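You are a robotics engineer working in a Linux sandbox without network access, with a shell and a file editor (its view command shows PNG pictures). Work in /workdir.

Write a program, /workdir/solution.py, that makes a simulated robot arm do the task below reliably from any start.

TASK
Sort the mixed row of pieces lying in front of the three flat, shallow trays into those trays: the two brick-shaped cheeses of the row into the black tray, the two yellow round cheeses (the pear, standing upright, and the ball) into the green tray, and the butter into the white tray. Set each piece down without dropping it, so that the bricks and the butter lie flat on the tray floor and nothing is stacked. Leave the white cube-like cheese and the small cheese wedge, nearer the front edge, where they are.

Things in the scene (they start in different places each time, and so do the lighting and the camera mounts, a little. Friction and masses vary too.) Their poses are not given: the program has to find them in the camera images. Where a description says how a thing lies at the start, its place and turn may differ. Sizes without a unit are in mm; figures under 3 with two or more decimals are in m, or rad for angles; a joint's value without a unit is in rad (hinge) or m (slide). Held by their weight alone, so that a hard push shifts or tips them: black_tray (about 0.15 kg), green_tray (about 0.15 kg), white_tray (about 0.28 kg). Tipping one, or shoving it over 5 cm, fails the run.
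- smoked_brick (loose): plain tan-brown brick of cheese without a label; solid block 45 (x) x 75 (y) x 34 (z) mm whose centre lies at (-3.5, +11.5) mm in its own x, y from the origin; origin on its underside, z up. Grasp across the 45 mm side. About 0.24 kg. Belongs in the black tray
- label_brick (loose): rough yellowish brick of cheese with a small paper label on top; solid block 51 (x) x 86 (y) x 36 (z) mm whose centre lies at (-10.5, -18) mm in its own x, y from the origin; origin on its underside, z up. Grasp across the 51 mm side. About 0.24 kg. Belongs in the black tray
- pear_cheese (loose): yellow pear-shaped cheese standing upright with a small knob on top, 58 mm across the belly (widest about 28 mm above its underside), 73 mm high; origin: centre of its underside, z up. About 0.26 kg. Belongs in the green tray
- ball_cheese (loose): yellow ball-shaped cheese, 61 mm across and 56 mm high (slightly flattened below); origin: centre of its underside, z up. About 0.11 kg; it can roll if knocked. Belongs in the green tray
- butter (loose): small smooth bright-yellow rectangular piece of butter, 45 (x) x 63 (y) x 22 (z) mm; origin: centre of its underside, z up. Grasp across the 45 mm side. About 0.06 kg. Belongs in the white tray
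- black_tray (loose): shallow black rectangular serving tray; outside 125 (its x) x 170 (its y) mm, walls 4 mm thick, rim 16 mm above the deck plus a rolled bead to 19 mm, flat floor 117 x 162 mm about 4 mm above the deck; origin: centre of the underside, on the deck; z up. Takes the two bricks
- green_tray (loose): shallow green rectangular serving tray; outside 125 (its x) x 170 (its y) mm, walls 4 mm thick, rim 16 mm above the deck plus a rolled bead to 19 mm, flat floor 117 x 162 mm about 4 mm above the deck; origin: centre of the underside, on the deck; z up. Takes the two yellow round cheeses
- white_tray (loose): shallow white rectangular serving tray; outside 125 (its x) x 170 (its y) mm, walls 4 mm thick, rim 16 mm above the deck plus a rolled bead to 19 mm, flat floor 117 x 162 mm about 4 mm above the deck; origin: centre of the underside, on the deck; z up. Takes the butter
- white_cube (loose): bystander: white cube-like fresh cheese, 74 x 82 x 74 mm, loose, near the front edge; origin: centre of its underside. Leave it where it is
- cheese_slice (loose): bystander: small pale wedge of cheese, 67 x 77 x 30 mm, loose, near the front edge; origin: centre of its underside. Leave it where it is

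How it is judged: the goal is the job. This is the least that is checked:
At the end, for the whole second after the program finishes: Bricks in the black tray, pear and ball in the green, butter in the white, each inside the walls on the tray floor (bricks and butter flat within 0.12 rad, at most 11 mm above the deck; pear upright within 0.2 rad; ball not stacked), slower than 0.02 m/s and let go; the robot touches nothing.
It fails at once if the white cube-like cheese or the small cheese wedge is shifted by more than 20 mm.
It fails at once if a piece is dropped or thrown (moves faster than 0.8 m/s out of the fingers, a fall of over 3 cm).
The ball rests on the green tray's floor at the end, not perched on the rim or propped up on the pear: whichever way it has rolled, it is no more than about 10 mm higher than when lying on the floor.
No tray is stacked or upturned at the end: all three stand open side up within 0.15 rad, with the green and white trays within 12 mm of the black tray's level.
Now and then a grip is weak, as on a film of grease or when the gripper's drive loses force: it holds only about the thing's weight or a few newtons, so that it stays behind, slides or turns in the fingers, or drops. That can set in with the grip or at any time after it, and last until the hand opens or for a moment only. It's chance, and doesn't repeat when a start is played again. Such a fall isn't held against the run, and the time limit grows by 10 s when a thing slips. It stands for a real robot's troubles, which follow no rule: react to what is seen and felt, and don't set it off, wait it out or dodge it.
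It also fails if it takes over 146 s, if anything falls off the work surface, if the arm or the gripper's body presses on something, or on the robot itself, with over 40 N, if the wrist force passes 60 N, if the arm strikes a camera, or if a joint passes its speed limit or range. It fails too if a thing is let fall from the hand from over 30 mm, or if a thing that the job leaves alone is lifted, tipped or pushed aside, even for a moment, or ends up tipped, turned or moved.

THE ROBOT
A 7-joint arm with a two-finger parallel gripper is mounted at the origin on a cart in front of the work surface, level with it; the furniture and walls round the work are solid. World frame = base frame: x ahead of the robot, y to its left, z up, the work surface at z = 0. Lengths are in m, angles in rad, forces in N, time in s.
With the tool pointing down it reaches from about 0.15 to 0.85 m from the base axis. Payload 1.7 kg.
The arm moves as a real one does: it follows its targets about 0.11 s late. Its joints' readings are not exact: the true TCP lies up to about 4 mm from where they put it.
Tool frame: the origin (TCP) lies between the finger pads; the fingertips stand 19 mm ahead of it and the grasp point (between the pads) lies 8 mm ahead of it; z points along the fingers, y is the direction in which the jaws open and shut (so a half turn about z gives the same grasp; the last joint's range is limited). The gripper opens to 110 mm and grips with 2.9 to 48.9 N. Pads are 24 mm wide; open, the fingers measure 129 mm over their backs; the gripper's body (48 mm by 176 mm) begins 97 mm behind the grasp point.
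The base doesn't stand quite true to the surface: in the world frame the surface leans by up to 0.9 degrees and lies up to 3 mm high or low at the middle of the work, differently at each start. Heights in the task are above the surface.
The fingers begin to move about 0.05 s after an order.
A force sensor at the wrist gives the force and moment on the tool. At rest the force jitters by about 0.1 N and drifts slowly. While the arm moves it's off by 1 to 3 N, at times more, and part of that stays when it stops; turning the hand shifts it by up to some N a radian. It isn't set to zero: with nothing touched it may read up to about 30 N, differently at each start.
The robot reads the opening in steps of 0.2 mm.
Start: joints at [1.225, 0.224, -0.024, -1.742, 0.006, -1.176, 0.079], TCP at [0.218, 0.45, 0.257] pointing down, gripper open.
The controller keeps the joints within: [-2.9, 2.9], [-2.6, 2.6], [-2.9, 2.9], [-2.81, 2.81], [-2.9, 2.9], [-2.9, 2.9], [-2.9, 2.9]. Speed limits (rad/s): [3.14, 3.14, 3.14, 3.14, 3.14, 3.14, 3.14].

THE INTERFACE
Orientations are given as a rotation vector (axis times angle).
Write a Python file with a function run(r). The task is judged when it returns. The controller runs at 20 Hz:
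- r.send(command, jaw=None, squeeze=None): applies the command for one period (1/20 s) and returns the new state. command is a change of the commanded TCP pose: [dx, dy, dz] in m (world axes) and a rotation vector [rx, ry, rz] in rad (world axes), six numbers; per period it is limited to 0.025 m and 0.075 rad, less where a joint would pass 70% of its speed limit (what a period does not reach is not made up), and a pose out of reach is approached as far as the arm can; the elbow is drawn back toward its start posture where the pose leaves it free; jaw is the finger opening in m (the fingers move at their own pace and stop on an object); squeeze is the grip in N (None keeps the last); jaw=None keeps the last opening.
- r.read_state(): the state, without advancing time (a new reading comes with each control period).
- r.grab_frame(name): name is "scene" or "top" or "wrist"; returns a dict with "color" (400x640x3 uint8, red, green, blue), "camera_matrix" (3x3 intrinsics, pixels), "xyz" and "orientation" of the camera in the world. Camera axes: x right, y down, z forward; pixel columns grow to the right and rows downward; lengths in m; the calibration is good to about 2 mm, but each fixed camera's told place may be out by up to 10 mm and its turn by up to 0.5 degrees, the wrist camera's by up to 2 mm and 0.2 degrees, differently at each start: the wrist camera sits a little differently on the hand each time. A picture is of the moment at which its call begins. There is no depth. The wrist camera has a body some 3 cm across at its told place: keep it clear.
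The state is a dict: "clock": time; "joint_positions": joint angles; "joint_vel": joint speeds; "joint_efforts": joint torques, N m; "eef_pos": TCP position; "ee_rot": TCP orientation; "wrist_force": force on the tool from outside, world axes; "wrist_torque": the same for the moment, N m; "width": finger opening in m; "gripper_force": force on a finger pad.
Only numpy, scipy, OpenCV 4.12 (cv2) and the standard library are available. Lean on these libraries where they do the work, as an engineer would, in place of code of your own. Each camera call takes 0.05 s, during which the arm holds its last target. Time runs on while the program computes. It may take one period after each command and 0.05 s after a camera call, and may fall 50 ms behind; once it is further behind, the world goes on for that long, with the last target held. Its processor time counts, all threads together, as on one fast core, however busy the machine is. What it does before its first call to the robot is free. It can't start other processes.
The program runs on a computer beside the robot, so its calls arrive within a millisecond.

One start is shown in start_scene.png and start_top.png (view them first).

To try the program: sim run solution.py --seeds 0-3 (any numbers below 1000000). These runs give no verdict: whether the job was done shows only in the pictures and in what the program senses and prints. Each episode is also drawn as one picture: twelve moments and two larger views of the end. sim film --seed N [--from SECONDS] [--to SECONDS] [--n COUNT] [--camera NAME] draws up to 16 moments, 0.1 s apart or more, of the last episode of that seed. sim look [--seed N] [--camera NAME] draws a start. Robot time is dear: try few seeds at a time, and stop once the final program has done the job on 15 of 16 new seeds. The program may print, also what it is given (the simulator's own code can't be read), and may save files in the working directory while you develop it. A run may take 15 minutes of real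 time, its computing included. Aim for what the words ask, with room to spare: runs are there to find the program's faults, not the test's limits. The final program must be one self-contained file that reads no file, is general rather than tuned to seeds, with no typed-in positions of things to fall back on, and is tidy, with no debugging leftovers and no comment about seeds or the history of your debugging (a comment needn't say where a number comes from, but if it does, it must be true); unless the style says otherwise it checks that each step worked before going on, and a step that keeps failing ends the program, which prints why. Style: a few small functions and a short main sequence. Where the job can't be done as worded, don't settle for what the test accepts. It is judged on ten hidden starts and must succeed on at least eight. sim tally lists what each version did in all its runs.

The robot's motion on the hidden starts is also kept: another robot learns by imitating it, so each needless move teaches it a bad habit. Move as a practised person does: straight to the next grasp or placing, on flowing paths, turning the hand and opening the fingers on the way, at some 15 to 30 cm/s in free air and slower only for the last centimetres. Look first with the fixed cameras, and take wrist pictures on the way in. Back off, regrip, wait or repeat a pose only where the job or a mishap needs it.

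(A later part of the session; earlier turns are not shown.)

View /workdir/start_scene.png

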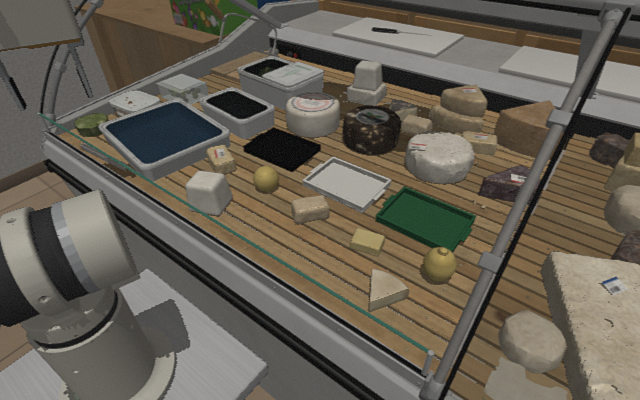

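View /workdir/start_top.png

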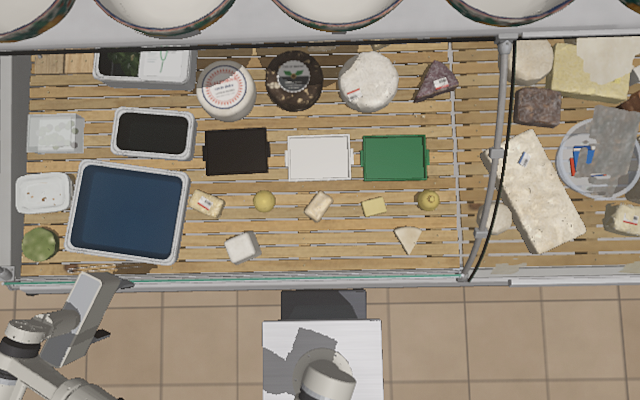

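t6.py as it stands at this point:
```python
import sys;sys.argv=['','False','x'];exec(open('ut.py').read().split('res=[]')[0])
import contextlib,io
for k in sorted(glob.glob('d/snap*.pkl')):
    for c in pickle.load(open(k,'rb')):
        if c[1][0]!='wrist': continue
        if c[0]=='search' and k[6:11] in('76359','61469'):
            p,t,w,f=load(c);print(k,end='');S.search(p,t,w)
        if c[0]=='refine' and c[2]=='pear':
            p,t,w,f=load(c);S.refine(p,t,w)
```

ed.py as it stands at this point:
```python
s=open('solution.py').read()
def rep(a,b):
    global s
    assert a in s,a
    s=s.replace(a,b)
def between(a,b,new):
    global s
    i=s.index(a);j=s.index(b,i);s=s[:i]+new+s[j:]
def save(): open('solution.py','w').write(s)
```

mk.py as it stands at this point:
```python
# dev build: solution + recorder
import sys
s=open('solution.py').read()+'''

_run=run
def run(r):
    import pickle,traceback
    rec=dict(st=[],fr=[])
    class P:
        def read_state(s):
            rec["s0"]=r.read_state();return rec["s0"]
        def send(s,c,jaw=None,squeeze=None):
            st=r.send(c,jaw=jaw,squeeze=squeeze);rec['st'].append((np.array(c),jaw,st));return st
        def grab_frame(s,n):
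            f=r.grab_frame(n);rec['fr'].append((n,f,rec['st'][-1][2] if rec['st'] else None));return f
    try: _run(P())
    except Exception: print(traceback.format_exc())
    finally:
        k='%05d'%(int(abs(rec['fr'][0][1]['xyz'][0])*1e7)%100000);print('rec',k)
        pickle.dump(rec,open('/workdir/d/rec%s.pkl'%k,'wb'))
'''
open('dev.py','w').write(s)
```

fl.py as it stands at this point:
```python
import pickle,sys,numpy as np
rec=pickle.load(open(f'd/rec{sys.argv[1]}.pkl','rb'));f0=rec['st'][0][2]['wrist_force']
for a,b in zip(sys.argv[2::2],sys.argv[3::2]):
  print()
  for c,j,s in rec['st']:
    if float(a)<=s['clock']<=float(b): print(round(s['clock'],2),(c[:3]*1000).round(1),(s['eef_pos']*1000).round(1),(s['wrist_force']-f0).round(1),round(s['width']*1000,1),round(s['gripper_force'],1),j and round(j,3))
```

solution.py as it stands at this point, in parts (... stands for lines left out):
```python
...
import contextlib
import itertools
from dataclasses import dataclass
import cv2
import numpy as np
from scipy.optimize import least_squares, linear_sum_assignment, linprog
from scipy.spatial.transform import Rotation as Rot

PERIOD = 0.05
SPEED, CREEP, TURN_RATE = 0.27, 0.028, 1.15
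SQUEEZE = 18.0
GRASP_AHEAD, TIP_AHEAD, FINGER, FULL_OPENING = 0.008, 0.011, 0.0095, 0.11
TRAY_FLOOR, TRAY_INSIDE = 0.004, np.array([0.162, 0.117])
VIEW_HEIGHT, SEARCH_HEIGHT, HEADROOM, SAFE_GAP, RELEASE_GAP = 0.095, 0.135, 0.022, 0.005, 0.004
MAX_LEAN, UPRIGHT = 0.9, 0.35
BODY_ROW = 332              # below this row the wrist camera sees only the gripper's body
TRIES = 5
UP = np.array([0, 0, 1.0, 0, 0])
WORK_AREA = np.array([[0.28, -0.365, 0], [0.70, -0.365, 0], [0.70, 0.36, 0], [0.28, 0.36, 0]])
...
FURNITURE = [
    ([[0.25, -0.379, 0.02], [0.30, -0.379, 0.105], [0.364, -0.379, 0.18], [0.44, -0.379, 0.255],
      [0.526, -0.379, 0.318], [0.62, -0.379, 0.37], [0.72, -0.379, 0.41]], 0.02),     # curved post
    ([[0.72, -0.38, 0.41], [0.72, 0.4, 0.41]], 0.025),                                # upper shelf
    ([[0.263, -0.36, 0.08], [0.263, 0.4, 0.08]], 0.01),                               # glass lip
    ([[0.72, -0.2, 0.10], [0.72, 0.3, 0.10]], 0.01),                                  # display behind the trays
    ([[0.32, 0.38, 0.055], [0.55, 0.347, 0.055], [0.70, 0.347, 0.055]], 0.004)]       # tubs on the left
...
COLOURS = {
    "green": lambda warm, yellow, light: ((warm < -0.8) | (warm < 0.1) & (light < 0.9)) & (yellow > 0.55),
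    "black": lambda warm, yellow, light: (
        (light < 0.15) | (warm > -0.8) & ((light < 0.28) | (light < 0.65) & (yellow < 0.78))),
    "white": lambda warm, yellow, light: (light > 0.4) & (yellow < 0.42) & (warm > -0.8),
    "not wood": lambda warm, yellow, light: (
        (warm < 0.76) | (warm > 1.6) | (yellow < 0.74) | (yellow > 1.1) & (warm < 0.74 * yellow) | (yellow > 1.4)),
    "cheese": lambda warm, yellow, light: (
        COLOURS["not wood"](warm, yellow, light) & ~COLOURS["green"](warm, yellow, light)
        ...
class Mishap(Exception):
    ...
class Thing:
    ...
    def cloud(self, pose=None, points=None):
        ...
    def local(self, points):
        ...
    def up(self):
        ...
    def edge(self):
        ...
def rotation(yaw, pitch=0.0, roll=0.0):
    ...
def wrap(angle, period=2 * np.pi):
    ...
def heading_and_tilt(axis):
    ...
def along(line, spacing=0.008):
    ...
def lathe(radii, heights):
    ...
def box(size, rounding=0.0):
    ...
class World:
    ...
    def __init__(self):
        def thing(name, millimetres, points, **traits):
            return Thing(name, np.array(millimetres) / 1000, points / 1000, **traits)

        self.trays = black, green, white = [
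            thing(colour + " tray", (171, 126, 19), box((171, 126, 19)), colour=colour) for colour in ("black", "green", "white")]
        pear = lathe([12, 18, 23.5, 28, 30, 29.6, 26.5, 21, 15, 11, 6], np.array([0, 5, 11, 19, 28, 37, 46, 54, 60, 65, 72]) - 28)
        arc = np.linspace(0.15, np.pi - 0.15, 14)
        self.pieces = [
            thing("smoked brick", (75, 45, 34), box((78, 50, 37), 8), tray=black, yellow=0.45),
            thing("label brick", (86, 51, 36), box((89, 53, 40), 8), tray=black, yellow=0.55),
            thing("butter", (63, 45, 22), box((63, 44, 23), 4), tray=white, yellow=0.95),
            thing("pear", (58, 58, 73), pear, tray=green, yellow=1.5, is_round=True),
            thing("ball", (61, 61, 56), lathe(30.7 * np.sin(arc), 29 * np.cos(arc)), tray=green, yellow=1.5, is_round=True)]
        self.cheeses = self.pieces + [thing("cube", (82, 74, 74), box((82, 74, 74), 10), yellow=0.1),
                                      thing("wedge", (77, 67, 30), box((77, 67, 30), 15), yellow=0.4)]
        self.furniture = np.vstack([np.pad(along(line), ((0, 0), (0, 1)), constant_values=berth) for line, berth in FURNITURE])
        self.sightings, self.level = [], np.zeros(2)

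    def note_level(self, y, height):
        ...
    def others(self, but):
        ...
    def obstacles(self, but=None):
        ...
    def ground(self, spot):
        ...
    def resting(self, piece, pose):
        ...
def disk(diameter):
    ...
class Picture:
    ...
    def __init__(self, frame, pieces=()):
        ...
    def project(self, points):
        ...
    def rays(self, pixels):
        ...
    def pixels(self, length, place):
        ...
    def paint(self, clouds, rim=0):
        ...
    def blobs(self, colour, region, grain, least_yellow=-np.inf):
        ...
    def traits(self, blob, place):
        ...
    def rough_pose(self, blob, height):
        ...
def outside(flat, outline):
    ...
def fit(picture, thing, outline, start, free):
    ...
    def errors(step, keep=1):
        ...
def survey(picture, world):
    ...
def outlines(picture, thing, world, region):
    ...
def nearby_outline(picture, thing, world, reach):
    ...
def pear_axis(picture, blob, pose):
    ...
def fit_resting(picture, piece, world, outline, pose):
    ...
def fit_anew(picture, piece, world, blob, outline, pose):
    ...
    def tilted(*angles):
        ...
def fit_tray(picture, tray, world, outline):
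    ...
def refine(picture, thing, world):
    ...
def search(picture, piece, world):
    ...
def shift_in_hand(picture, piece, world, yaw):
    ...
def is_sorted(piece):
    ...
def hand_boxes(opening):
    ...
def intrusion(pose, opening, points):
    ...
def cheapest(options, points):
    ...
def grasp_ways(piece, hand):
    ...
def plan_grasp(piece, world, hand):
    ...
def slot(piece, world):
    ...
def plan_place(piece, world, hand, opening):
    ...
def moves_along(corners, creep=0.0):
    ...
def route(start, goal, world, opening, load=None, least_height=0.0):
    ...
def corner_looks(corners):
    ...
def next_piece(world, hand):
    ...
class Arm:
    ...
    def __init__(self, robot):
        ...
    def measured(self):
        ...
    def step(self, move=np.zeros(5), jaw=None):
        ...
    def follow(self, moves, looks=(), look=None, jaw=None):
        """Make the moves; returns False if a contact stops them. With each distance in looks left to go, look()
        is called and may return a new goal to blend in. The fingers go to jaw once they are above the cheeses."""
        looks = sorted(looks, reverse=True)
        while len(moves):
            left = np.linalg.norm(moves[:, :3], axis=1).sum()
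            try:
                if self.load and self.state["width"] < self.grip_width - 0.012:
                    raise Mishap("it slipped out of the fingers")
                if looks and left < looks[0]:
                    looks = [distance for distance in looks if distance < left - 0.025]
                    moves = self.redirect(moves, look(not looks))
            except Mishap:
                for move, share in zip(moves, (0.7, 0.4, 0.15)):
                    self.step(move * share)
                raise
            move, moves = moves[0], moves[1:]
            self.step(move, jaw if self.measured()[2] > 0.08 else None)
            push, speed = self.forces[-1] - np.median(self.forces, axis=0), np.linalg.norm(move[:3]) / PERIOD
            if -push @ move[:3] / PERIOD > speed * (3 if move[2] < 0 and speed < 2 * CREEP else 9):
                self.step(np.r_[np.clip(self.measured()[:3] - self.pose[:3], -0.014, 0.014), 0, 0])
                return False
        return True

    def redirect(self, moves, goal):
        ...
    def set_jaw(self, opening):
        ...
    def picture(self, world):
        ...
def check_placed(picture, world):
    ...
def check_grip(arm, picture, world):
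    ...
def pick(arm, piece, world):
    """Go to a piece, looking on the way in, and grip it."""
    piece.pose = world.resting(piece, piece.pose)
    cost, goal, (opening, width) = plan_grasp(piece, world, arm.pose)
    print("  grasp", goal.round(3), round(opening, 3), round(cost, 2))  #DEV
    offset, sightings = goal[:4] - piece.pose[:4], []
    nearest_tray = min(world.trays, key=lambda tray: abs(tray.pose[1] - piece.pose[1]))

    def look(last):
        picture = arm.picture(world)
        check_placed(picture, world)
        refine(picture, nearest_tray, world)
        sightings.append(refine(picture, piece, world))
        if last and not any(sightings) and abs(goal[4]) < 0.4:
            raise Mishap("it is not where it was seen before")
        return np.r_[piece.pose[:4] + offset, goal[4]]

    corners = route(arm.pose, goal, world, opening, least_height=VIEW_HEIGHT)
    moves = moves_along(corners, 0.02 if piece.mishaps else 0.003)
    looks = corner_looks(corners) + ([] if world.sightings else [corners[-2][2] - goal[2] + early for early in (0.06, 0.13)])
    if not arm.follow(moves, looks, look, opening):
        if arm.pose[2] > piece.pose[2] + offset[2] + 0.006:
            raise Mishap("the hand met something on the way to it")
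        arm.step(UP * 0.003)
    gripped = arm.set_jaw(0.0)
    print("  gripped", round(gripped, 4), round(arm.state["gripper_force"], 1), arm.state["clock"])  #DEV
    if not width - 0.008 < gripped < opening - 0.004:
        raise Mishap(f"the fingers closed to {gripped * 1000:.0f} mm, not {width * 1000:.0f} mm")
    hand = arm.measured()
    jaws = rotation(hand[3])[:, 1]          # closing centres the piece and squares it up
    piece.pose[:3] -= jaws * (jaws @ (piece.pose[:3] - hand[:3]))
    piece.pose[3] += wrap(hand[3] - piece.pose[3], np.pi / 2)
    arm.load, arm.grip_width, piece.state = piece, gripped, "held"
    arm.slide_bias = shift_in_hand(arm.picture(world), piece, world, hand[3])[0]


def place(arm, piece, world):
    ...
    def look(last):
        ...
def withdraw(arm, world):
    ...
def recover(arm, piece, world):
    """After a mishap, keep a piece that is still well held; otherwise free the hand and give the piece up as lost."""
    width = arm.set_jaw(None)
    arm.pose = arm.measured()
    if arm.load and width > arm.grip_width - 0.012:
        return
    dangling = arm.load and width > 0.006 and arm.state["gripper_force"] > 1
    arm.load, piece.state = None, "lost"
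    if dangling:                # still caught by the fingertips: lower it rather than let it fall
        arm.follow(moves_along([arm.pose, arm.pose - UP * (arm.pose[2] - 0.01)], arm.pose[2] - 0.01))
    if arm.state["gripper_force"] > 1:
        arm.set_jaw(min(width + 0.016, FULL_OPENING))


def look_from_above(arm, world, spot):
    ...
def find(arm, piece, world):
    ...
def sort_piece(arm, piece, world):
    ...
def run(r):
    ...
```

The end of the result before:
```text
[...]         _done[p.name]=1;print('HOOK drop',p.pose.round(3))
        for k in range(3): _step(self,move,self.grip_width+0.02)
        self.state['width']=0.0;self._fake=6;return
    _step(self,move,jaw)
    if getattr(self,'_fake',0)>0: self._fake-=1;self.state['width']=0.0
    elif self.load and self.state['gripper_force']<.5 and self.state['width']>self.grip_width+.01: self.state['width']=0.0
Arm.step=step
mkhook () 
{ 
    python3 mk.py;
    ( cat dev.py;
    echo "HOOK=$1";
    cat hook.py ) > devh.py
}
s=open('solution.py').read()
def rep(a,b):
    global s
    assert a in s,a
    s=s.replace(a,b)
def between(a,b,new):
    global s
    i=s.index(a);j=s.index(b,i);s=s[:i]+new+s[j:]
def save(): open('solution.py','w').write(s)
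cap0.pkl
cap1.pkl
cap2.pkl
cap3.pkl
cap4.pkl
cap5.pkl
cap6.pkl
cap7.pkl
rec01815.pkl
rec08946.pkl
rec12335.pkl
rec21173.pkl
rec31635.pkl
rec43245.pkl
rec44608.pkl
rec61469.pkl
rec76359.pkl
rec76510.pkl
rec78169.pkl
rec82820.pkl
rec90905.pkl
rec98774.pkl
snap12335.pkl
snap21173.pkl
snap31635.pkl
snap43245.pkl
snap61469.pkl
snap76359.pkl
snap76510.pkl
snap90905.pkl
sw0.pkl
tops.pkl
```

```bash
cd /workdir && python3 t6.py 2>&1 | grep -a "pear" | grep -av axis | awk '{print $NF}' | tr '\n' ' '; echo; python3 - <<'E'
from ed import *
import ed
rep("[12, 18, 23.5, 28, 30, 29.6, 26.5, 21, 15, 11, 6]","[12, 18, 23.5, 27.5, 29.3, 28.5, 25.5, 20.5, 15, 11, 6]")
save()
E
python3 t6.py 2>&1 | grep -a "pear" | grep -av axis | awk '{print $NF}' | tr '\n' ' '
```

```text
0.68 0.55 1.01 0.78 0.74 0.96 0.61 0.66 1.23 1.08 0.87 1.57 2.01 0.89 0.08 0.59 0.64 0.5 1.09 0.77 0.72 1.15 
0.48 0.58 0.43 0.39 0.41 0.47 0.77 0.53 0.48 0.49 0.83 0.77 0.93 0.63 0.08 0.84 0.66 0.91 0.61 0.35 0.59 0.61
```

```bash
cd /workdir && python3 mk.py && sim run dev.py --seeds 21-23 2>&1 | cut -c1-160
```

```text
seed 21: ran (35.7 s, 0.05 s of it while the program computed)
  peaks (forces smoothed over 0.04 s; joint_speed as a share of its limit): {'wrist_N': 28.79, 'joint_speed': 0.38}
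  printed:
    butter lying [0.458 0.305 0.012 1.85  0.    0.   ] 0.0
      grasp [0.458 0.305 0.02  1.85  0.   ] 0.067 0.63
       route [0.113]
       refine green tray lying 258 [586.2 225.8   6. ] [1.52 0.   0.  ] 0.82
       refine butter lying 88 [456.1 298.1   7.8] [1.78 0.   0.  ] 0.4
       refine green tray lying 214 [585.9 225.5   6.3] [1.52 0.   0.  ] 1.19
       refine butter lying 111 [454.1 296.6   8.1] [1.79 0.   0.  ] 0.39
       refine green tray lying 203 [585.6 225.2   6.3] [1.52 0.   0.  ] 1.36
       refine butter lying 209 [454.1 296.1   8.1] [1.78 0.   0.  ] 0.48
      gripped 0.0451 18.0 2.8
       inhand 182 slid -2.7 turned 0.0 0.73 False
      place [ 6.320e-01 -1.000e-03  2.300e-02  1.784e+00 -2.000e-03]
       route [0.059]
       inhand 181 slid -2.5 turned 0.0 0.79 False
       inhand 179 slid -2.8 turned 0.0 0.8 False
       refine white tray lying 432 [627.2  -1.    8.5] [1.6 0.  0. ] 1.66
      touched True [ 0.6  0.6 -2.5] 5.5
    smoked brick lying [ 0.449 -0.011  0.018  1.311  0.     0.   ] 5.7
      grasp [ 0.449 -0.011  0.019  1.311  0.   ] 0.068 0.4
       route [0.095]
       refine butter placed 257 [ 6.289e+02 -3.000e-01  1.440e+01] [1.79 0.   0.  ] 0.63
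      check butter sorted
       refine white tray lying 458 [627.1  -1.    9.2] [1.6 0.  0. ] 1.32
       refine smoked brick lying 243 [449.7 -11.3  18.3] [1.28 0.   0.  ] 1.57
       refine white tray lying 678 [628.6  -1.    9.6] [1.6 0.  0. ] 1.39
       refine smoked brick lying 190 [452.9 -10.8  18.8] [1.28 0.   0.  ] 0.74
      gripped 0.0458 17.9 8.2
       inhand 188 slid -3.9 turned 0.0 1.99 True
      place [ 0.626 -0.174  0.027 -0.056 -0.002]
       route [0.08]
       inhand 176 slid -3.9 turned 0.0 1.93 True
       inhand 180 slid -0.2 turned 0.0 1.75 False
       refine black tray lying 523 [ 625.9 -212.5   12.6] [1.51 0.   0.  ] 1.06
      touched True [ 0.7  0.2 -3.1] 10.95
    label brick lying [ 0.475 -0.117  0.02   1.564  0.     0.   ] 11.15
      grasp [ 0.475 -0.117  0.022  1.564  0.   ] 0.073 1.02
       route [0.095]
       refine smoked brick placed 314 [ 629.  -175.7   25.1] [-0.04  0.    0.  ] 1.06
      check smoked brick sorted
       refine black tray lying 475 [ 625.7 -212.7   12.6] [1.51 0.   0.  ] 1.18
       refine black tray lying 230 [ 624.7 -211.2   11.7] [1.51 0.   0.  ] 1.85
       refine label brick lying 269 [ 474.6 -114.6   21.2] [1.54 0.   0.  ] 0.86
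      gripped 0.0512 17.9 14.35
       inhand 206 slid 1.7 turned 0.0 1.34 False
      place [ 0.623 -0.245  0.027 -0.063 -0.001]
       route [0.084, 0.104, 0.104, 0.104, 0.124]
       inhand 207 slid 2.1 turned 0.0 1.27 False
       refine black tray lying 273 [ 624.8 -210.7   11.1] [1.51 0.   0.  ] 1.57
       inhand 148 slid 0.1 turned 0.0 1.6 True
       refine black tray lying 537 [ 625.3 -211.8   11.3] [1.51 0.   0.  ] 1.38
      touched True [ 0.9 -0.1 -0.7] 17.3
    pear lying [ 0.458 -0.298  0.028  2.288  0.     0.   ] 17.5
      grasp [ 0.458 -0.298  0.029  1.136  0.   ] 0.08 0.73
       route [0.108]
       refine label brick placed 336 [ 624.8 -246.3   26.1] [-0.07  0.    0.  ] 1.04
      check label brick sorted
       refine black tray lying 493 [ 625.4 -212.6   11.2] [1.51 0.   0.  ] 1.28
       refine black tray lying 329 [ 625.6 -211.7   10.9] [1.51 0.   0.  ] 1.25
       refine pear lying 202 [ 457.7 -298.2   30.1] [2.29 0.   0.  ] 0.85
      gripped 0.0558 18.0 20.45
         pear axis 0.38 [0.03 0.02 1.  ]
       inhand 174 slid -4.0 turned 0.03 1.61 False
      place [ 5.840e-01  1.870e-01  2.800e-02  1.136e+00 -1.000e-03]
       route [0.073]
         pear axis 0.4 [-0.05  0.03  1.  ]
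       inhand 162 slid 15.6 turned 0.0 0.96 False
    pear: it shifted in the fingers.
    pear lost [ 0.464 -0.282  0.053  2.707  0.     0.003] 21.4
       route [0.155, 0.175, 0.175, 0.175, 0.195]
       refine black tray lying 363 [ 625.9 -211.2   10.6] [1.51 0.   0.  ] 1.13
         pear axis 0.36 [ 0.02 -0.    1.  ]
       search pear 179 [ 457.1 -318.2   29.9] [1.14 0.   0.  ] 0.76 0.17
      grasp [ 0.457 -0.318  0.028  1.337  0.   ] 0.08 0.27
       route [0.107]
       refine black tray lying 355 [ 625.9 -210.9   10.3] [1.51 0.   0.  ] 1.17
       refine pear lying 200 [ 456.8 -317.3   29.5] [1.14 0.   0.  ] 0.84
      gripped 0.0566 17.8 24.65
         pear axis 0.37 [0.02 0.02 1.  ]
       inhand 180 slid -4.0 turned 0.02 1.54 False
      place [ 0.583  0.186  0.025  1.336 -0.   ]
       route [0.066]
         pear axis 0.38 [0.02 0.03 1.  ]
       inhand 183 slid -4.3 turned 0.04 1.53 False
         pear axis 0.33 [0.01 0.03 1.  ]
       inhand 182 slid -4.1 turned 0.04 0.97 False
       refine green tray lying 508 [584.2 225.5   8. ] [1.52 0.   0.  ] 0.92
      touched True [-1.  -0.3 -2.1] 27.9
    ball lying [0.453 0.114 0.029 2.606 0.    0.   ] 28.1
      grasp [0.453 0.114 0.025 1.336 0.   ] 0.083 0.17
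       route [0.105]
         pear axis 0.44 [ 0.01 -0.02  1.  ]
       refine pear placed 225 [581.8 186.8  30.7] [1.34 0.   0.  ] 0.48
      check pear sorted
       refine green tray lying 530 [583.5 225.4   8.5] [1.51 0.   0.  ] 1.22
       refine green tray lying 485 [583.7 224.8   8.5] [1.51 0.   0.  ] 0.77
       refine ball lying 169 [455.6 114.5  28.1] [2.61 0.   0.  ] 0.44
      gripped 0.0581 18.0 30.55
       inhand 177 slid -1.7 turned 0.0 0.4 False
      place [ 5.860e-01  2.640e-01  2.700e-02  1.335e+00 -1.000e-03]
       route [0.123, 0.143, 0.143, 0.143, 0.137]
       inhand 176 slid -1.4 turned 0.0 0.38 False
       refine green tray lying 450 [583.9 224.5   8.7] [1.51 0.   0.  ] 0.98
       inhand 139 slid -1.7 turned 0.0 1.47 True
       refine green tray lying 366 [583.7 225.2   8.9] [1.51 0.   0.  ] 1.18
      touched True [-1.1  0.8 -2.3] 33.2
       refine ball placed 203 [585.1 265.4  32. ] [2.91 0.   0.  ] 0.83
      check ball sorted
    All five pieces are in their trays.
    rec 30757
seed 22: ran (31.7 s)
  peaks (forces smoothed over 0.04 s; joint_speed as a share of its limit): {'wrist_N': 17.42, 'joint_speed': 0.49}
  printed:
    label brick lying [0.467 0.293 0.02  1.527 0.    0.   ] 0.0
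      grasp [0.467 0.293 0.02  1.527 0.   ] 0.073 0.41
       route [0.113]
       refine green tray lying 333 [605.7 211.3   4.9] [1.63 0.   0.  ] 0.69
       refine label brick lying 182 [472.  298.4  15. ] [1.51 0.   0.  ] 0.66
       refine green tray lying 290 [605.8 210.6   4.6] [1.63 0.   0.  ] 0.79
       refine label brick lying 158 [470.5 298.7  14.8] [1.42 0.   0.  ] 1.41
       refine green tray lying 266 [605.7 210.    5.1] [1.63 0.   0.  ] 1.11
       refine label brick lying 277 [469.7 298.   15.3] [1.42 0.   0.  ] 2.77
      gripped 0.0514 17.7 2.85
       inhand 190 slid -9.2 turned 0.0 1.91 False
      place [ 0.591 -0.179  0.022  0.019 -0.002]
       route [0.097, 0.117, 0.118, 0.117, 0.137]
       inhand 192 slid -7.5 turned 0.0 1.84 False
       inhand 176 slid -0.3 turned 0.0 2.8 True
       refine black tray lying 450 [ 594.5 -215.6    8.5] [1.6 0.  0. ] 0.93
      touched True [ 0.9  0.1 -2.7] 6.55
    pear lying [ 0.475 -0.146  0.028  1.602  0.     0.   ] 6.75
      grasp [ 0.475 -0.146  0.024  0.028  0.   ] 0.08 0.09
       route [0.103]
       refine label brick placed 344 [ 593.6 -183.1   22.8] [0.09 0.   0.  ] 0.85
      check label brick sorted
       refine black tray lying 478 [ 593.9 -215.7    8.4] [1.6 0.  0. ] 1.11
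       refine black tray lying 759 [ 593.9 -215.5    8.5] [1.6 0.  0. ] 0.96
       refine pear lying 200 [ 471.6 -146.8   26.5] [1.6 0.  0. ] 0.81
      gripped 0.0571 18.0 9.1
         pear axis 0.37 [ 0.03 -0.01  1.  ]
       inhand 174 slid -2.0 turned 0.03 1.24 False
      place [ 0.608  0.171  0.027 -0.772 -0.001]
       route [0.08]
         pear axis 0.39 [ 0.02 -0.02  1.  ]
       inhand 171 slid -2.5 turned 0.02 1.26 False
         pear axis 0.36 [ 0.02 -0.03  1.  ]
       inhand 164 slid -2.9 turned 0.04 1.37 False
       refine green tray lying 270 [605.1 208.    6.3] [1.63 0.   0.  ] 1.24
      touched True [ 0.7  0.1 -0.1] 11.85
    smoked brick lying [0.45  0.125 0.018 1.572 0.    0.   ] 12.05
      grasp [ 0.45   0.125  0.017 -1.57   0.   ] 0.068 0.81
       route [0.106]
         pear axis 0.35 [-0.01  0.    1.  ]
       refine pear placed 222 [608.1 168.6  29. ] [0.8 0.  0. ] 0.51
      check pear sorted
       refine green tray lying 312 [604.7 206.7   6.6] [1.63 0.   0.  ] 1.23
       refine smoked brick lying 79 [455.1 123.9  16. ] [1.47 0.   0.  ] 1.19
       refine green tray lying 293 [604.2 206.9   6.5] [1.63 0.   0.  ] 1.33
       refine smoked brick lying 233 [453.6 122.5  15.9] [1.5 0.  0. ] 0.61
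      gripped 0.0456 18.0 14.6
       inhand 202 slid 0.2 turned 0.0 1.19 False
      place [ 0.595 -0.252  0.023  0.028 -0.002]
       route [0.099, 0.115, 0.119, 0.118, 0.135]
       inhand 201 slid 0.6 turned 0.0 2.05 False
       inhand 147 slid 0.3 turned 0.0 1.88 True
       refine black tray lying 520 [ 593.8 -215.6    8.2] [1.6 0.  0. ] 1.33
      touched True [ 0.6  0.2 -0.4] 17.85
    butter lying [ 0.47  -0.287  0.012  1.147  0.     0.   ] 18.05
      grasp [ 0.47  -0.287  0.019  1.147  0.   ] 0.067 0.69
       route [0.095]
       refine smoked brick placed 285 [ 595.6 -252.8   21.4] [-3.1  0.   0. ] 0.99
      check smoked brick sorted
       refine black tray lying 485 [ 593.4 -215.9    8. ] [1.6 0.  0. ] 1.25
       refine black tray lying 452 [ 593.  -214.8    7.9] [1.6 0.  0. ] 1.0
       refine butter lying 182 [ 464.9 -283.8   10.1] [1.19 0.   0.  ] 0.54
      gripped 0.0451 18.0 20.85
       inhand 179 slid -0.2 turned 0.0 0.72 False
      place [ 6.090e-01  1.100e-02  2.300e-02  1.194e+00 -1.000e-03]
       route [0.083, 0.103, 0.079]
       inhand 180 slid 0.9 turned 0.0 0.61 False
       inhand 177 slid 0.8 turned 0.0 0.92 False
       refine white tray lying 586 [607.   12.7   7.2] [1.5 0.  0. ] 1.48
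      touched True [ 0.6 -0.3 -1.1] 23.5
    ball lying [ 0.438 -0.008  0.029  1.589  0.     0.   ] 23.7
      grasp [ 0.438 -0.008  0.024  1.213  0.   ] 0.083 0.14
       route [0.095]
       refine butter placed 254 [608.8  12.6  13.2] [1.21 0.   0.  ] 0.87
      check butter sorted
       refine white tray lying 444 [607.   12.8   7.3] [1.5 0.  0. ] 1.66
       refine ball lying 81 [440.9  -9.6  26.5] [1.59 0.   0.  ] 0.96
       refine white tray lying 599 [607.5  12.9   7.2] [1.5 0.  0. ] 1.25
       refine ball lying 157 [439.3  -9.2  26.5] [1.59 0.   0.  ] 0.62
      gripped 0.0591 18.0 26.15
       inhand 179 slid -0.7 turned 0.0 0.64 False
      place [ 6.020e-01  2.460e-01  2.800e-02  1.218e+00 -1.000e-03]
       route [0.121, 0.141, 0.141, 0.141, 0.161]
       inhand 182 slid -0.5 turned 0.0 0.63 False
       inhand 150 slid -0.6 turned 0.0 1.35 True
       refine green tray lying 387 [604.2 208.5   6.7] [1.63 0.   0.  ] 1.06
      touched True [ 0.7  0.2 -1. ] 29.25
       refine ball placed 198 [603.6 247.6  29.8] [1.22 0.   0.  ] 0.77
      check ball sorted
    All five pieces are in their trays.
    rec 38653
seed 23: ran (28.72 s, 0.17 s of it while the program computed)
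  peaks (forces smoothed over 0.04 s; joint_speed as a share of its limit): {'wrist_N': 18.94, 'joint_speed': 0.44}
  printed:
    smoked brick lying [0.47  0.271 0.018 0.263 0.    0.   ] 0.0
      grasp [0.47  0.271 0.02  0.263 0.   ] 0.068 0.48
       route [0.113]
       refine black tray lying 213 [618.4 218.6   9.9] [1.51 0.   0.  ] 0.68
       refine smoked brick lying 181 [472.4 280.3  18.9] [0.24 0.   0.  ] 0.82
       refine black tray lying 282 [617.9 218.5  11.5] [1.51 0.   0.  ] 1.06
       refine smoked brick lying 200 [472.8 279.5  20.7] [0.23 0.   0.  ] 0.83
       refine black tray lying 411 [617.5 218.3  12.3] [1.51 0.   0.  ] 1.26
       refine smoked brick lying 252 [473.3 278.9  21.5] [0.24 0.   0.  ] 0.7
      gripped 0.0456 18.0 2.9583
       inhand 218 slid 2.6 turned 0.0 1.1 False
      place [ 0.62   0.255  0.027 -0.06  -0.001]
       route [0.064]
       inhand 201 slid 3.1 turned 0.0 1.33 False
       refine black tray lying 422 [617.1 218.4  12.9] [1.51 0.   0.  ] 0.82
       inhand 219 slid 2.7 turned 0.0 1.33 False
       refine black tray lying 611 [616.4 218.1  13.2] [1.51 0.   0.  ] 1.44
      touched True [0.7 0.7 0.5] 4.8583
    pear lying [0.439 0.131 0.028 1.338 0.    0.   ] 5.0583
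      grasp [ 0.439  0.131  0.029 -0.061  0.   ] 0.08 0.11
       route [0.108]
       refine smoked brick placed 265 [620.4 256.2  26.4] [-0.08  0.    0.  ] 0.67
      check smoked brick sorted
       refine black tray lying 498 [616.2 217.9  13.3] [1.51 0.   0.  ] 1.27
       refine black tray lying 363 [616.3 217.6  13.4] [1.51 0.   0.  ] 1.05
       refine pear lying 159 [436.4 125.3  31.6] [1.34 0.   0.  ] 0.71
      gripped 0.0558 18.0 7.7583
         pear axis 0.37 [ 0.01 -0.01  1.  ]
       inhand 171 slid -2.1 turned 0.01 1.28 False
      place [ 0.615  0.044  0.034 -0.862 -0.002]
       route [0.122, 0.142, 0.142, 0.142, 0.162]
         pear axis 0.34 [ 0.   -0.02  1.  ]
       inhand 157 slid -2.4 turned 0.0 1.2 True
       refine green tray lying 327 [615.2   6.5  13.3] [1.53 0.   0.  ] 0.37
         pear axis 0.29 [-0.03  0.    1.  ]
       inhand 171 slid -2.3 turned -0.02 0.92 False
       refine green tray lying 472 [614.5   6.2  14. ] [1.52 0.   0.  ] 1.44
      touched True [ 0.9 -0.   1.3] 10.3083
    butter lying [ 0.472 -0.277  0.012  1.644  0.     0.   ] 10.5583
      grasp [ 0.472 -0.277  0.025  1.644  0.   ] 0.067 1.48
       route [0.115]
         pear axis 0.34 [-0.02  0.02  1.  ]
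       refine pear placed 221 [617.2  45.3  36.4] [0.72 0.   0.  ] 0.69
      check pear sorted
       refine white tray lying 189 [ 617.1 -217.5   17.3] [1.56 0.   0.  ] 0.76
       refine white tray lying 663 [ 616.1 -216.5   17. ] [1.55 0.   0.  ] 1.25
       refine butter lying 213 [ 470.4 -276.1   19.4] [1.71 0.   0.  ] 0.51
      gripped 0.0449 18.0 14.6083
       inhand 177 slid 1.2 turned 0.0 0.84 False
      place [ 6.160e-01 -2.160e-01  3.200e-02  1.708e+00 -1.000e-03]
       route [0.068]
       inhand 178 slid 1.2 turned 0.0 0.81 False
       refine white tray lying 530 [ 615.6 -216.2   17. ] [1.55 0.   0.  ] 0.78
       inhand 175 slid 1.2 turned 0.0 0.81 False
       refine white tray lying 498 [ 614.9 -215.6   17. ] [1.55 0.   0.  ] 1.15
      touched True [ 0.6 -0.5  0.9] 16.5083
    ball lying [ 0.472 -0.108  0.029  0.052  0.     0.   ] 16.7083
      grasp [ 0.472 -0.108  0.033  1.704  0.   ] 0.083 0.24
       route [0.097]
       refine butter placed 265 [ 616.5 -216.3   23. ] [1.7 0.  0. ] 0.42
      check butter sorted
       refine white tray lying 470 [ 614.6 -215.3   16.9] [1.55 0.   0.  ] 1.18
       refine ball lying 211 [ 474.1 -108.8   35.3] [0.05 0.   0.  ] 0.46
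       refine white tray lying 148 [ 612.  -213.1   16.7] [1.5 0.  0. ] 1.44
       refine ball lying 221 [ 472.2 -107.5   35.1] [0.05 0.   0.  ] 0.45
      gripped 0.0583 18.0 19.1083
       inhand 174 slid 1.0 turned 0.0 0.49 False
      place [ 6.130e-01 -3.200e-02  3.600e-02  1.704e+00 -1.000e-03]
       route [0.086, 0.094]
       inhand 174 slid 1.1 turned 0.0 0.54 False
       refine green tray lying 404 [614.    7.4  15.3] [1.53 0.   0.  ] 1.21
       inhand 176 slid 1.0 turned 0.0 0.65 False
       refine green tray lying 583 [613.2   8.3  15.3] [1.53 0.   0.  ] 1.01
      touched True [0.5 0.2 0.9] 21.1583
    label brick lying [0.472 0.011 0.02  1.161 0.    0.   ] 21.4083
      grasp [0.472 0.011 0.026 1.161 0.   ] 0.073 0.41
       route [0.101]
       refine ball placed 239 [613.  -30.7  38.8] [0.14 0.   0.  ] 0.7
      check ball sorted
       refine green tray lying 543 [612.9   8.8  15.4] [1.53 0.   0.  ] 1.08
       refine label brick lying 317 [471.8  12.5  25.8] [1.1 0.  0. ] 1.33
       refine green tray lying 558 [613.6   9.2  15.4] [1.53 0.   0.  ] 0.89
       refine label brick lying 229 [471.6  12.9  25.8] [1.09 0.   0.  ] 0.72
      gripped 0.0512 17.9 23.7583
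       inhand 192 slid 2.2 turned 0.0 1.86 False
      place [ 0.615  0.184  0.029 -0.063 -0.002]
       route [0.085, 0.13, 0.105, 0.105, 0.125]
       inhand 190 slid 1.5 turned 0.0 1.82 False
       inhand 199 slid 2.3 turned 0.0 2.04 False
       refine black tray lying 524 [616.4 217.7  13.8] [1.51 0.   0.  ] 1.07
      touched True [0.9 0.1 1.5] 26.2583
       refine label brick placed 270 [615.2 184.5  28.6] [-0.04  0.    0.  ] 0.93
      check label brick sorted
    All five pieces are in their trays.
    rec 13376
seed 21 drawn, picture: /workdir/pics/film_32_21.png
seed 22 drawn, picture: /workdir/pics/film_32_22.png
seed 23 drawn, picture: /workdir/pics/film_32_23.png
3 run
```

```bash
cd /workdir && python3 fl.py 30757 20 25.2; sim film --seed 21 --from 20.2 --to 24.7 --n 16 --camera scene
```

View /workdir/pics/film_32_21.png

```text

20.0 [ 0.   0.  -0.4] [ 457.9 -298.4   40.2] [0.6 0.3 0.2] 80.0 0.0 None
20.05 [ 0.   0.  -0.2] [ 457.9 -298.4   38.7] [ 0.2 -0.2 -0.1] 80.0 0.0 None
20.1 [ 0.   0.  -0.1] [ 458.  -298.3   38. ] [ 0.2  0.2 -0.6] 80.0 0.0 None
20.15 [ 0.  0. -0.] [ 458.  -298.2   37.7] [ 0.  -0.4 -0. ] 80.0 0.0 None
20.2 [0. 0. 0.] [ 457.9 -298.1   37.5] [-0.2 -0.2  0. ] 80.0 0.0 0.0
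20.25 [0. 0. 0.] [ 457.7 -298.    37.3] [0.1 0.  0.2] 76.5 0.0 0.0
20.3 [0. 0. 0.] [ 457.5 -297.8   37.1] [ 0.2 -0.1  0.1] 70.0 0.0 0.0
20.35 [0. 0. 0.] [ 457.3 -297.7   36.9] [ 0.   0.3 -0.1] 62.5 0.0 0.0
20.4 [0. 0. 0.] [ 457.3 -297.6   36.8] [-0.1  0.2  1.7] 55.8 18.2 0.0
20.45 [0. 0. 0.] [ 457.3 -297.7   36.8] [-0.5  0.   0.9] 55.8 18.0 0.0
20.55 [0.  0.  0.1] [ 457.5 -297.8   36.8] [-0.7  0.2  1.6] 55.8 18.0 None
20.6 [0.  0.  0.6] [ 457.6 -297.8   36.8] [-0.3 -0.   0.1] 55.8 18.0 None
20.65 [0.  0.  1.6] [ 457.7 -297.8   36.8] [-0.4 -0.1 -2.4] 55.8 18.0 None
20.7 [0.  0.  2.9] [ 457.7 -297.8   37.1] [ 0.2 -0.3 -2.3] 55.8 18.0 None
20.75 [0.  0.  4.5] [ 457.4 -297.6   38. ] [ 0.6 -0.4 -2.3] 55.8 18.0 None
20.8 [0.  0.2 6. ] [ 457.1 -297.4   40.5] [ 0.8  0.1 -2.1] 55.8 18.0 None
20.85 [0.2 0.9 6.9] [ 457.  -297.3   44.8] [ 0.2  0.3 -2.8] 55.8 18.0 None
20.9 [0.6 2.2 6.9] [ 457.2 -297.1   50.7] [-0.3 -1.5 -2.1] 55.8 18.0 None
20.95 [1.1 4.1 6. ] [ 457.5 -296.5   57.8] [-1.7 -0.6  3.6] 53.9 18.3 None
21.05 [1.2 4.5 3.2] [ 460.5 -293.7   71.8] [-0.9  0.9  9.9] 44.3 18.6 None
21.1 [0.9 3.5 1.2] [ 462.3 -292.2   76.2] [-0.9  0.7 27.1] 38.2 22.5 None
21.15 [0.4 1.6 0.2] [ 463.9 -290.1   80.3] [-2.3  2.6 28.7] 30.1 23.1 None
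21.2 [0. 0. 0.] [ 466.4 -286.7   82.8] [ 0.3  5.8 28.6] 23.0 22.9 None
21.25 [0. 0. 0.] [ 467.4 -283.5   83. ] [1.6 0.1 0.3] 11.1 0.0 None
21.3 [0. 0. 0.] [ 466.  -282.    81.5] [ 0.3  0.4 -0.2] 3.8 0.0 None
21.35 [0. 0. 0.] [ 464.6 -281.5   80.2] [-0.5 -0.3 -0.2] 1.3 0.0 None
21.4 [0. 0. 0.] [ 463.7 -281.5   79.3] [-0.6  0.1  0. ] 0.4 0.0 None
21.45 [0.  0.  0.1] [ 463.1 -281.6   78.6] [-0.2  0.4 -0.3] 0.4 0.0 None
21.5 [0.  0.  0.6] [ 462.8 -281.6   78.1] [-0.3 -0.3 -0.3] 0.4 0.0 None
21.55 [0.  0.  1.6] [ 462.6 -281.5   77.8] [-0.4 -0.1 -0.3] 0.4 0.0 None
21.6 [0. 0. 3.] [ 462.2 -281.3   77.9] [-0.2 -0.3 -0.3] 0.4 0.0 None
21.65 [0.  0.  4.7] [ 461.2 -280.8   78.4] [-0.1  0.1 -0.5] 0.4 0.0 None
21.7 [0.  0.  6.3] [ 460.7 -280.5   80.8] [-1.   1.1 -0.8] 0.4 0.0 None
21.75 [0.  0.  7.7] [ 460.7 -280.4   85.1] [-0.3  0.9 -0.5] 0.4 0.0 None
21.8 [0.  0.  8.7] [ 461.  -280.6   91.4] [ 0.2  0.1 -0.6] 0.4 0.0 None
21.85 [0.  0.  9.2] [ 461.4 -280.8   99.3] [ 0.7  1.6 -1.1] 0.4 0.0 0.085
21.9 [-0.   0.2  9.2] [ 461.7 -280.9  108. ] [ 1.8  1.4 -0.8] 4.0 0.0 0.085
21.95 [-0.   0.6  8.5] [ 461.9 -281.   117.1] [ 0.7 -0.3 -1.4] 10.5 0.0 0.085
22.0 [-0.   1.5  7. ] [ 462.1 -280.9  126.3] [-0.9  0.4 -1.3] 18.0 0.0 0.085
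22.05 [-0.   2.5  4.7] [ 462.3 -280.4  134.8] [ 0.3 -0.2  0.3] 25.7 0.0 0.085
22.1 [-0.   3.3  2.1] [ 462.5 -279.2  142. ] [-0.1 -0.5  1.5] 33.6 0.0 0.085
22.15 [-0.   3.7 -0.3] [ 462.7 -277.1  147.1] [-0.7 -1.7  1.1] 41.8 0.0 0.085
22.2 [-0.   3.5 -2. ] [ 463.2 -274.2  149.9] [-0.9 -0.6  1.2] 49.7 0.0 0.085
22.25 [-0.   2.9 -2.7] [ 463.4 -270.6  150.4] [-0.2 -0.1  0.2] 57.9 0.0 0.085
22.3 [-0.   1.9 -2.4] [ 463.  -266.8  148.8] [ 0.6  0.8 -0.1] 65.8 0.0 0.085
22.35 [-0.   1.  -1.6] [ 462.6 -263.5  146.3] [ 0.4  0.7 -0.6] 74.0 0.0 0.085
22.4 [-0.   0.4 -0.7] [ 462.2 -261.1  144.1] [-0.4  0.1 -0.3] 80.9 0.0 0.085
22.45 [-0.   0.1 -0.1] [ 461.9 -259.8  142.3] [ 0.2  0.  -0.4] 83.6 0.0 0.085
22.55 [-0.  -0.1 -0.1] [ 461.9 -259.3  140.8] [ 0.  -0.3 -0.1] 84.9 0.0 0.08
22.6 [-0.1 -0.7 -0.3] [ 461.9 -259.5  140.6] [ 0.2  0.  -0.2] 82.1 0.0 0.08
22.65 [-0.2 -1.7 -0.8] [ 461.8 -259.8  140.4] [ 0.1 -0.2  0.2] 80.7 0.0 0.08
22.7 [-0.3 -3.1 -1.5] [ 461.7 -260.1  139.9] [ 0.7  0.5 -0.2] 80.3 0.0 0.08
22.75 [-0.5 -4.9 -2.3] [ 461.4 -261.4  138.9] [-0.2  0.6 -0.3] 80.0 0.0 0.08
22.8 [-0.7 -6.6 -3.2] [ 461.  -264.5  137.5] [-0.2  0.3  0.3] 80.0 0.0 0.08
22.85 [-0.9 -7.9 -4. ] [ 460.4 -269.3  135.4] [-0.2  1.4  0.5] 80.0 0.0 0.08
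22.9 [-0.9 -8.4 -4.7] [ 459.7 -275.6  132.4] [-0.3  0.6  0.6] 80.0 0.0 0.08
22.95 [-0.9 -7.9 -5.5] [ 458.9 -283.1  128.7] [ 0.2 -0.7  0.2] 80.0 0.0 0.08
23.0 [-0.7 -6.6 -6.3] [ 458.1 -291.1  124.1] [-0.7 -0.5 -0.3] 80.0 0.0 0.08
23.05 [-0.5 -4.9 -7.3] [ 457.1 -298.9  118.6] [-0.7 -1.3  0.9] 80.0 0.0 0.08
23.15 [-0.4 -3.1 -8.2] [ 455.1 -310.1  107. ] [-0.2 -0.5  0.2] 80.0 0.0 0.08
23.2 [-0.2 -1.5 -8.9] [ 454.9 -313.   102.4] [-0.6  0.5 -0. ] 80.0 0.0 0.08
23.25 [-0.2 -0.4 -9. ] [ 456.  -315.7   96.8] [-0.9  0.5  0.6] 80.0 0.0 0.08
23.3 [-0.1  0.1 -8.4] [ 456.5 -317.3   89.3] [-0.7 -0.2  0.9] 80.0 0.0 0.08
23.35 [-0.1  0.2 -7.2] [ 456.5 -317.5   80.6] [-0.5 -0.8 -0.6] 80.0 0.0 0.08
23.4 [-0.   0.  -5.6] [ 456.3 -317.1   72.1] [ 0.1  0.2 -0.6] 80.0 0.0 None
23.45 [ 0.   0.  -4.1] [ 455.9 -316.7   64.5] [ 1.2  0.7 -0.3] 80.0 0.0 None
23.5 [ 0.   0.  -2.8] [ 455.5 -316.6   58.5] [-0.3  0.   0. ] 80.0 0.0 None
23.55 [ 0.   0.  -1.9] [ 455.2 -316.6   54. ] [0.1 0.1 0.2] 80.0 0.0 None
23.6 [ 0.   0.  -1.5] [ 455.2 -316.8   51. ] [-0.   0.8 -0.3] 80.0 0.0 None
23.65 [ 0.   0.  -1.3] [ 455.3 -316.9   49. ] [-0.6  0.3 -0.3] 80.0 0.0 None
23.7 [ 0.   0.  -1.3] [ 455.4 -317.1   47.6] [-0.6 -0.1 -0.5] 80.0 0.0 None
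23.75 [ 0.   0.  -1.3] [ 455.6 -317.3   46.4] [-0.4 -0.3 -0.3] 80.0 0.0 None
23.8 [ 0.   0.  -1.3] [ 455.6 -317.4   45.2] [ 0.1  0.  -0.1] 80.0 0.0 None
23.85 [ 0.   0.  -1.3] [ 455.6 -317.3   43.9] [-0.1  0.4  0. ] 80.0 0.0 None
23.9 [ 0.   0.  -1.3] [ 455.6 -317.3   42.5] [ 0.1 -0.4  0. ] 80.0 0.0 None
23.95 [ 0.   0.  -1.3] [ 455.6 -317.2   41.1] [-0.1  0.  -0.6] 80.0 0.0 None
24.0 [ 0.   0.  -1.2] [ 455.5 -317.1   39.7] [-0.   0.1  0.3] 80.0 0.0 None
24.05 [ 0.   0.  -1.1] [ 455.5 -317.1   38.3] [-0.1 -0.1 -0.2] 80.0 0.0 None
24.1 [ 0.   0.  -0.9] [ 455.4 -317.    36.9] [-0.3  0.1 -0.1] 80.0 0.0 None
24.15 [ 0.   0.  -0.7] [ 455.3 -317.    35.8] [-0.3  0.1 -0.1] 80.0 0.0 None
24.2 [ 0.   0.  -0.4] [ 455.3 -316.9   34.8] [ 0.  -0.  -0.2] 80.0 0.0 None
24.25 [ 0.   0.  -0.2] [ 455.3 -316.9   34.1] [ 0.2 -0.1 -0.2] 80.0 0.0 None
24.3 [ 0.   0.  -0.1] [ 455.3 -316.9   33.6] [-0.3  0.2  0.1] 80.0 0.0 None
24.35 [ 0.  0. -0.] [ 455.2 -316.9   33.3] [-0.   0.3 -0.2] 80.0 0.0 None
24.4 [0. 0. 0.] [ 455.2 -316.9   33.1] [-0.3 -0.1 -0.1] 80.0 0.0 0.0
24.45 [0. 0. 0.] [ 455.1 -316.8   33.1] [-0.   0.  -0.2] 76.5 0.0 0.0
24.5 [0. 0. 0.] [ 455.1 -316.8   33. ] [-0.   0.3 -0.3] 70.0 0.0 0.0
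24.55 [0. 0. 0.] [ 455.  -316.7   33. ] [-0.1  0.1 -0.2] 62.5 0.0 0.0
24.6 [0. 0. 0.] [ 455.  -316.7   33. ] [-0.9  0.4  0.3] 56.6 17.9 0.0
24.65 [0. 0. 0.] [ 455.  -316.7   33. ] [ 0.6 -0.5  0.3] 56.6 17.8 0.0
24.75 [0.  0.  0.1] [ 455.  -316.7   33. ] [-0.1 -0.1  0.8] 56.6 17.8 None
24.8 [0.  0.  0.7] [ 455.  -316.7   33. ] [-0.2  0.1  0.4] 56.6 17.8 None
24.85 [0.  0.  1.7] [ 455.  -316.7   33.1] [ 0.1 -0.2 -1.6] 56.6 17.8 None
24.9 [0.  0.  3.1] [ 454.7 -316.5   33.2] [-0.1  0.4 -2.3] 56.6 17.9 None
24.95 [0.  0.2 4.7] [ 454.2 -316.1   34.1] [-0.7  0.3 -2.8] 56.6 17.9 None
25.0 [0.2 0.9 5.9] [ 453.9 -315.9   36.8] [-0.2 -0.2 -2.7] 56.6 17.9 None
25.05 [0.5 2.2 6.4] [ 454.1 -315.7   41.3] [ 0.6 -0.3 -3.5] 56.6 17.9 None
25.1 [1.  4.1 5.9] [ 454.6 -315.1   47.2] [ 0.4 -0.6 -3. ] 56.6 17.9 None
25.2 [1.6 6.3 4.7] [ 457.  -311.5   59.2] [ 1.4 -0.1 -2.1] 56.6 17.9 None
picture: /workdir/pics/part_0_21.png
```

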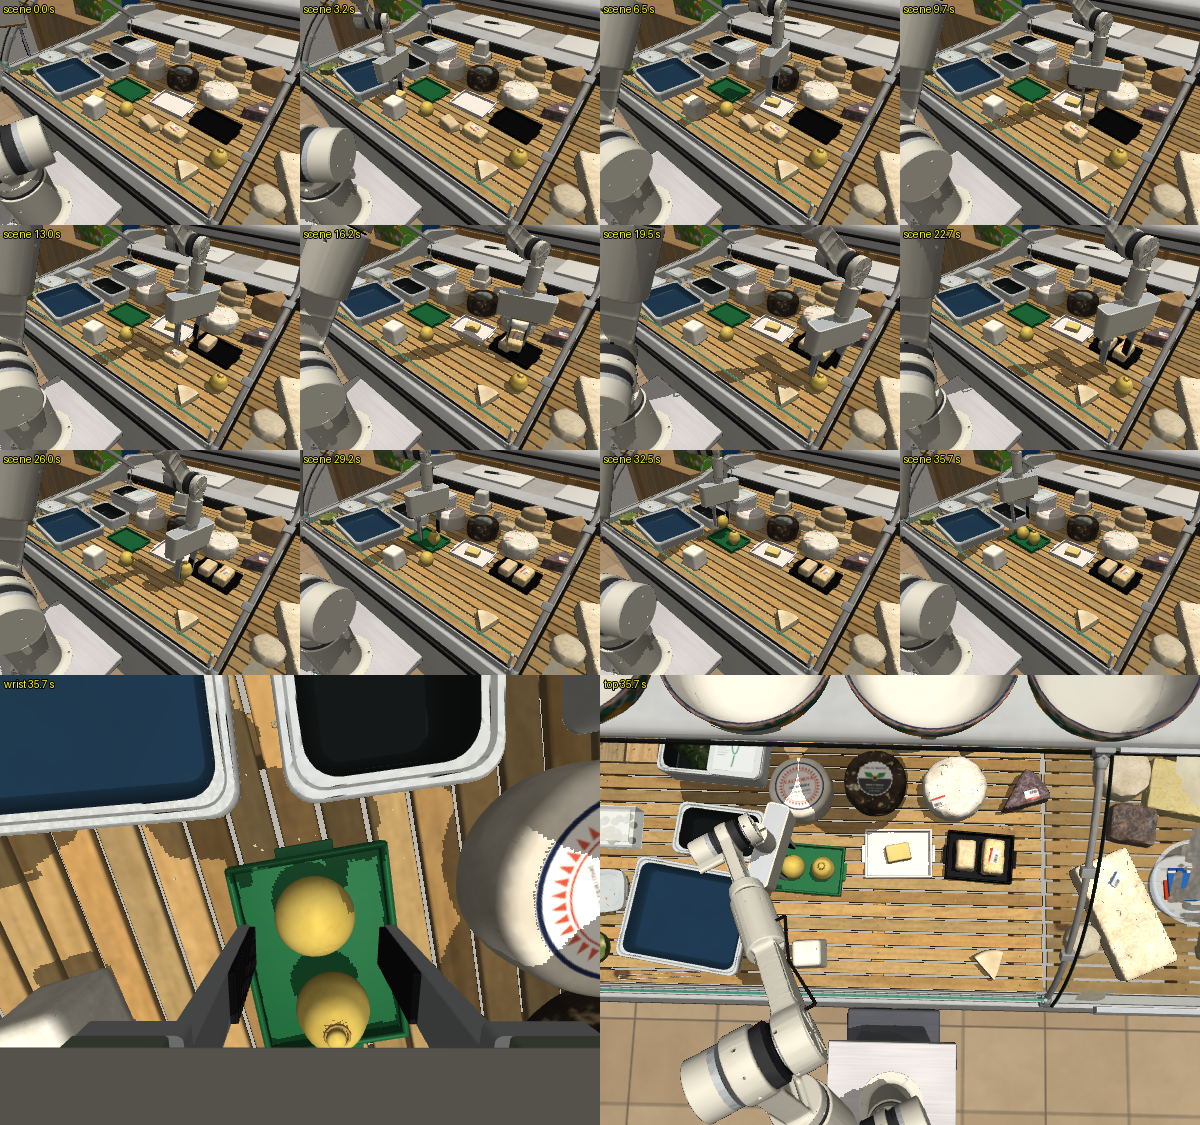

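```bash
cd /workdir && cp solution.py bak_v10.py && python3 - <<'E'
from ed import *
rep("SQUEEZE = 18.0\n","SQUEEZE, SLIP = 18.0, 0.009     # grip force; fingers that close this much further have lost their hold\n")
rep('self.state["width"] < self.grip_width - 0.012','self.state["width"] < self.grip_width - SLIP')
rep("width > arm.grip_width - 0.012","width > arm.grip_width - SLIP")
rep("gripped = arm.set_jaw(0.0)","gripped = arm.set_jaw(width - 2 * SLIP)     # no further, or a round piece that slips is squeezed away")
rep("dangling = arm.load and width > 0.006 and arm","dangling = arm.load and arm")
save()
E
python3 mk.py && sim run dev.py --seeds 24 2>&1 | grep -av "refine\|route\|axis" | cut -c1-160
```

```text
seed 24: ran (29.7 s)
  peaks (forces smoothed over 0.04 s; joint_speed as a share of its limit): {'wrist_N': 19.72, 'joint_speed': 0.44}
  printed:
    pear lying [0.456 0.308 0.028 1.602 0.    0.   ] 0.0
      grasp [0.456 0.308 0.026 1.12  0.   ] 0.08 0.12
      gripped 0.0558 18.0 2.8
       inhand 170 slid 0.4 turned -0.07 2.19 False
      place [ 6.14e-01  4.30e-02  3.30e-02  1.12e+00 -1.00e-03]
       inhand 151 slid -1.9 turned -0.01 1.42 False
       inhand 162 slid 1.5 turned -0.08 2.24 False
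      touched True [ 0.4  1.5 -0.5] 5.25
    smoked brick lying [0.483 0.02  0.018 1.763 0.    0.   ] 5.5
      grasp [0.483 0.02  0.022 1.763 0.   ] 0.068 0.59
      check pear sorted
      gripped 0.046 17.8 7.95
       inhand 186 slid 1.0 turned 0.0 3.57 False
      place [ 0.605  0.254  0.028 -0.005 -0.001]
       inhand 194 slid 0.5 turned 0.0 3.46 False
       inhand 196 slid -0.7 turned 0.0 3.16 False
      touched True [1.  0.1 4.3] 10.9
    ball lying [0.45  0.136 0.029 0.603 0.    0.   ] 11.1
      grasp [0.45  0.136 0.029 0.001 0.   ] 0.083 0.1
      check smoked brick sorted
      gripped 0.0581 18.0 13.6
       inhand 174 slid 0.0 turned 0.0 1.53 False
      place [ 6.06e-01 -3.40e-02  3.30e-02 -1.01e+00 -1.00e-03]
       inhand 159 slid 0.4 turned 0.0 1.66 True
       inhand 171 slid 0.0 turned 0.0 1.57 True
      touched True [ 0.9 -0.1  0.6] 16.35
    butter lying [ 0.476 -0.132  0.012  1.371  0.     0.   ] 16.6
      grasp [ 0.476 -0.132  0.022 -1.77   0.   ] 0.067 0.84
      check ball sorted
      gripped 0.0449 18.0 19.05
       inhand 180 slid 2.0 turned 0.0 1.51 False
      place [ 6.190e-01 -2.110e-01  2.400e-02 -1.763e+00 -1.000e-03]
       inhand 180 slid 2.1 turned 0.0 1.25 False
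       inhand 177 slid 7.2 turned 0.0 2.22 False
      touched True [ 0.7 -0.   0.7] 21.2
    label brick lying [ 0.475 -0.258  0.02   1.707  0.     0.   ] 21.4
      grasp [ 0.475 -0.258  0.02  -1.435  0.   ] 0.073 0.55
      check butter sorted
      gripped 0.0512 17.9 23.75
       inhand 219 slid 3.7 turned 0.0 1.91 False
      place [ 0.605  0.181  0.029 -0.006 -0.002]
       inhand 212 slid 3.5 turned 0.0 1.64 False
       inhand 230 slid 4.3 turned 0.0 2.21 False
      touched True [0.3 0.1 2.3] 27.3
      check label brick sorted
    All five pieces are in their trays.
    rec 98578
seed 24 drawn, picture: /workdir/pics/film_33_24.png
1 run
```

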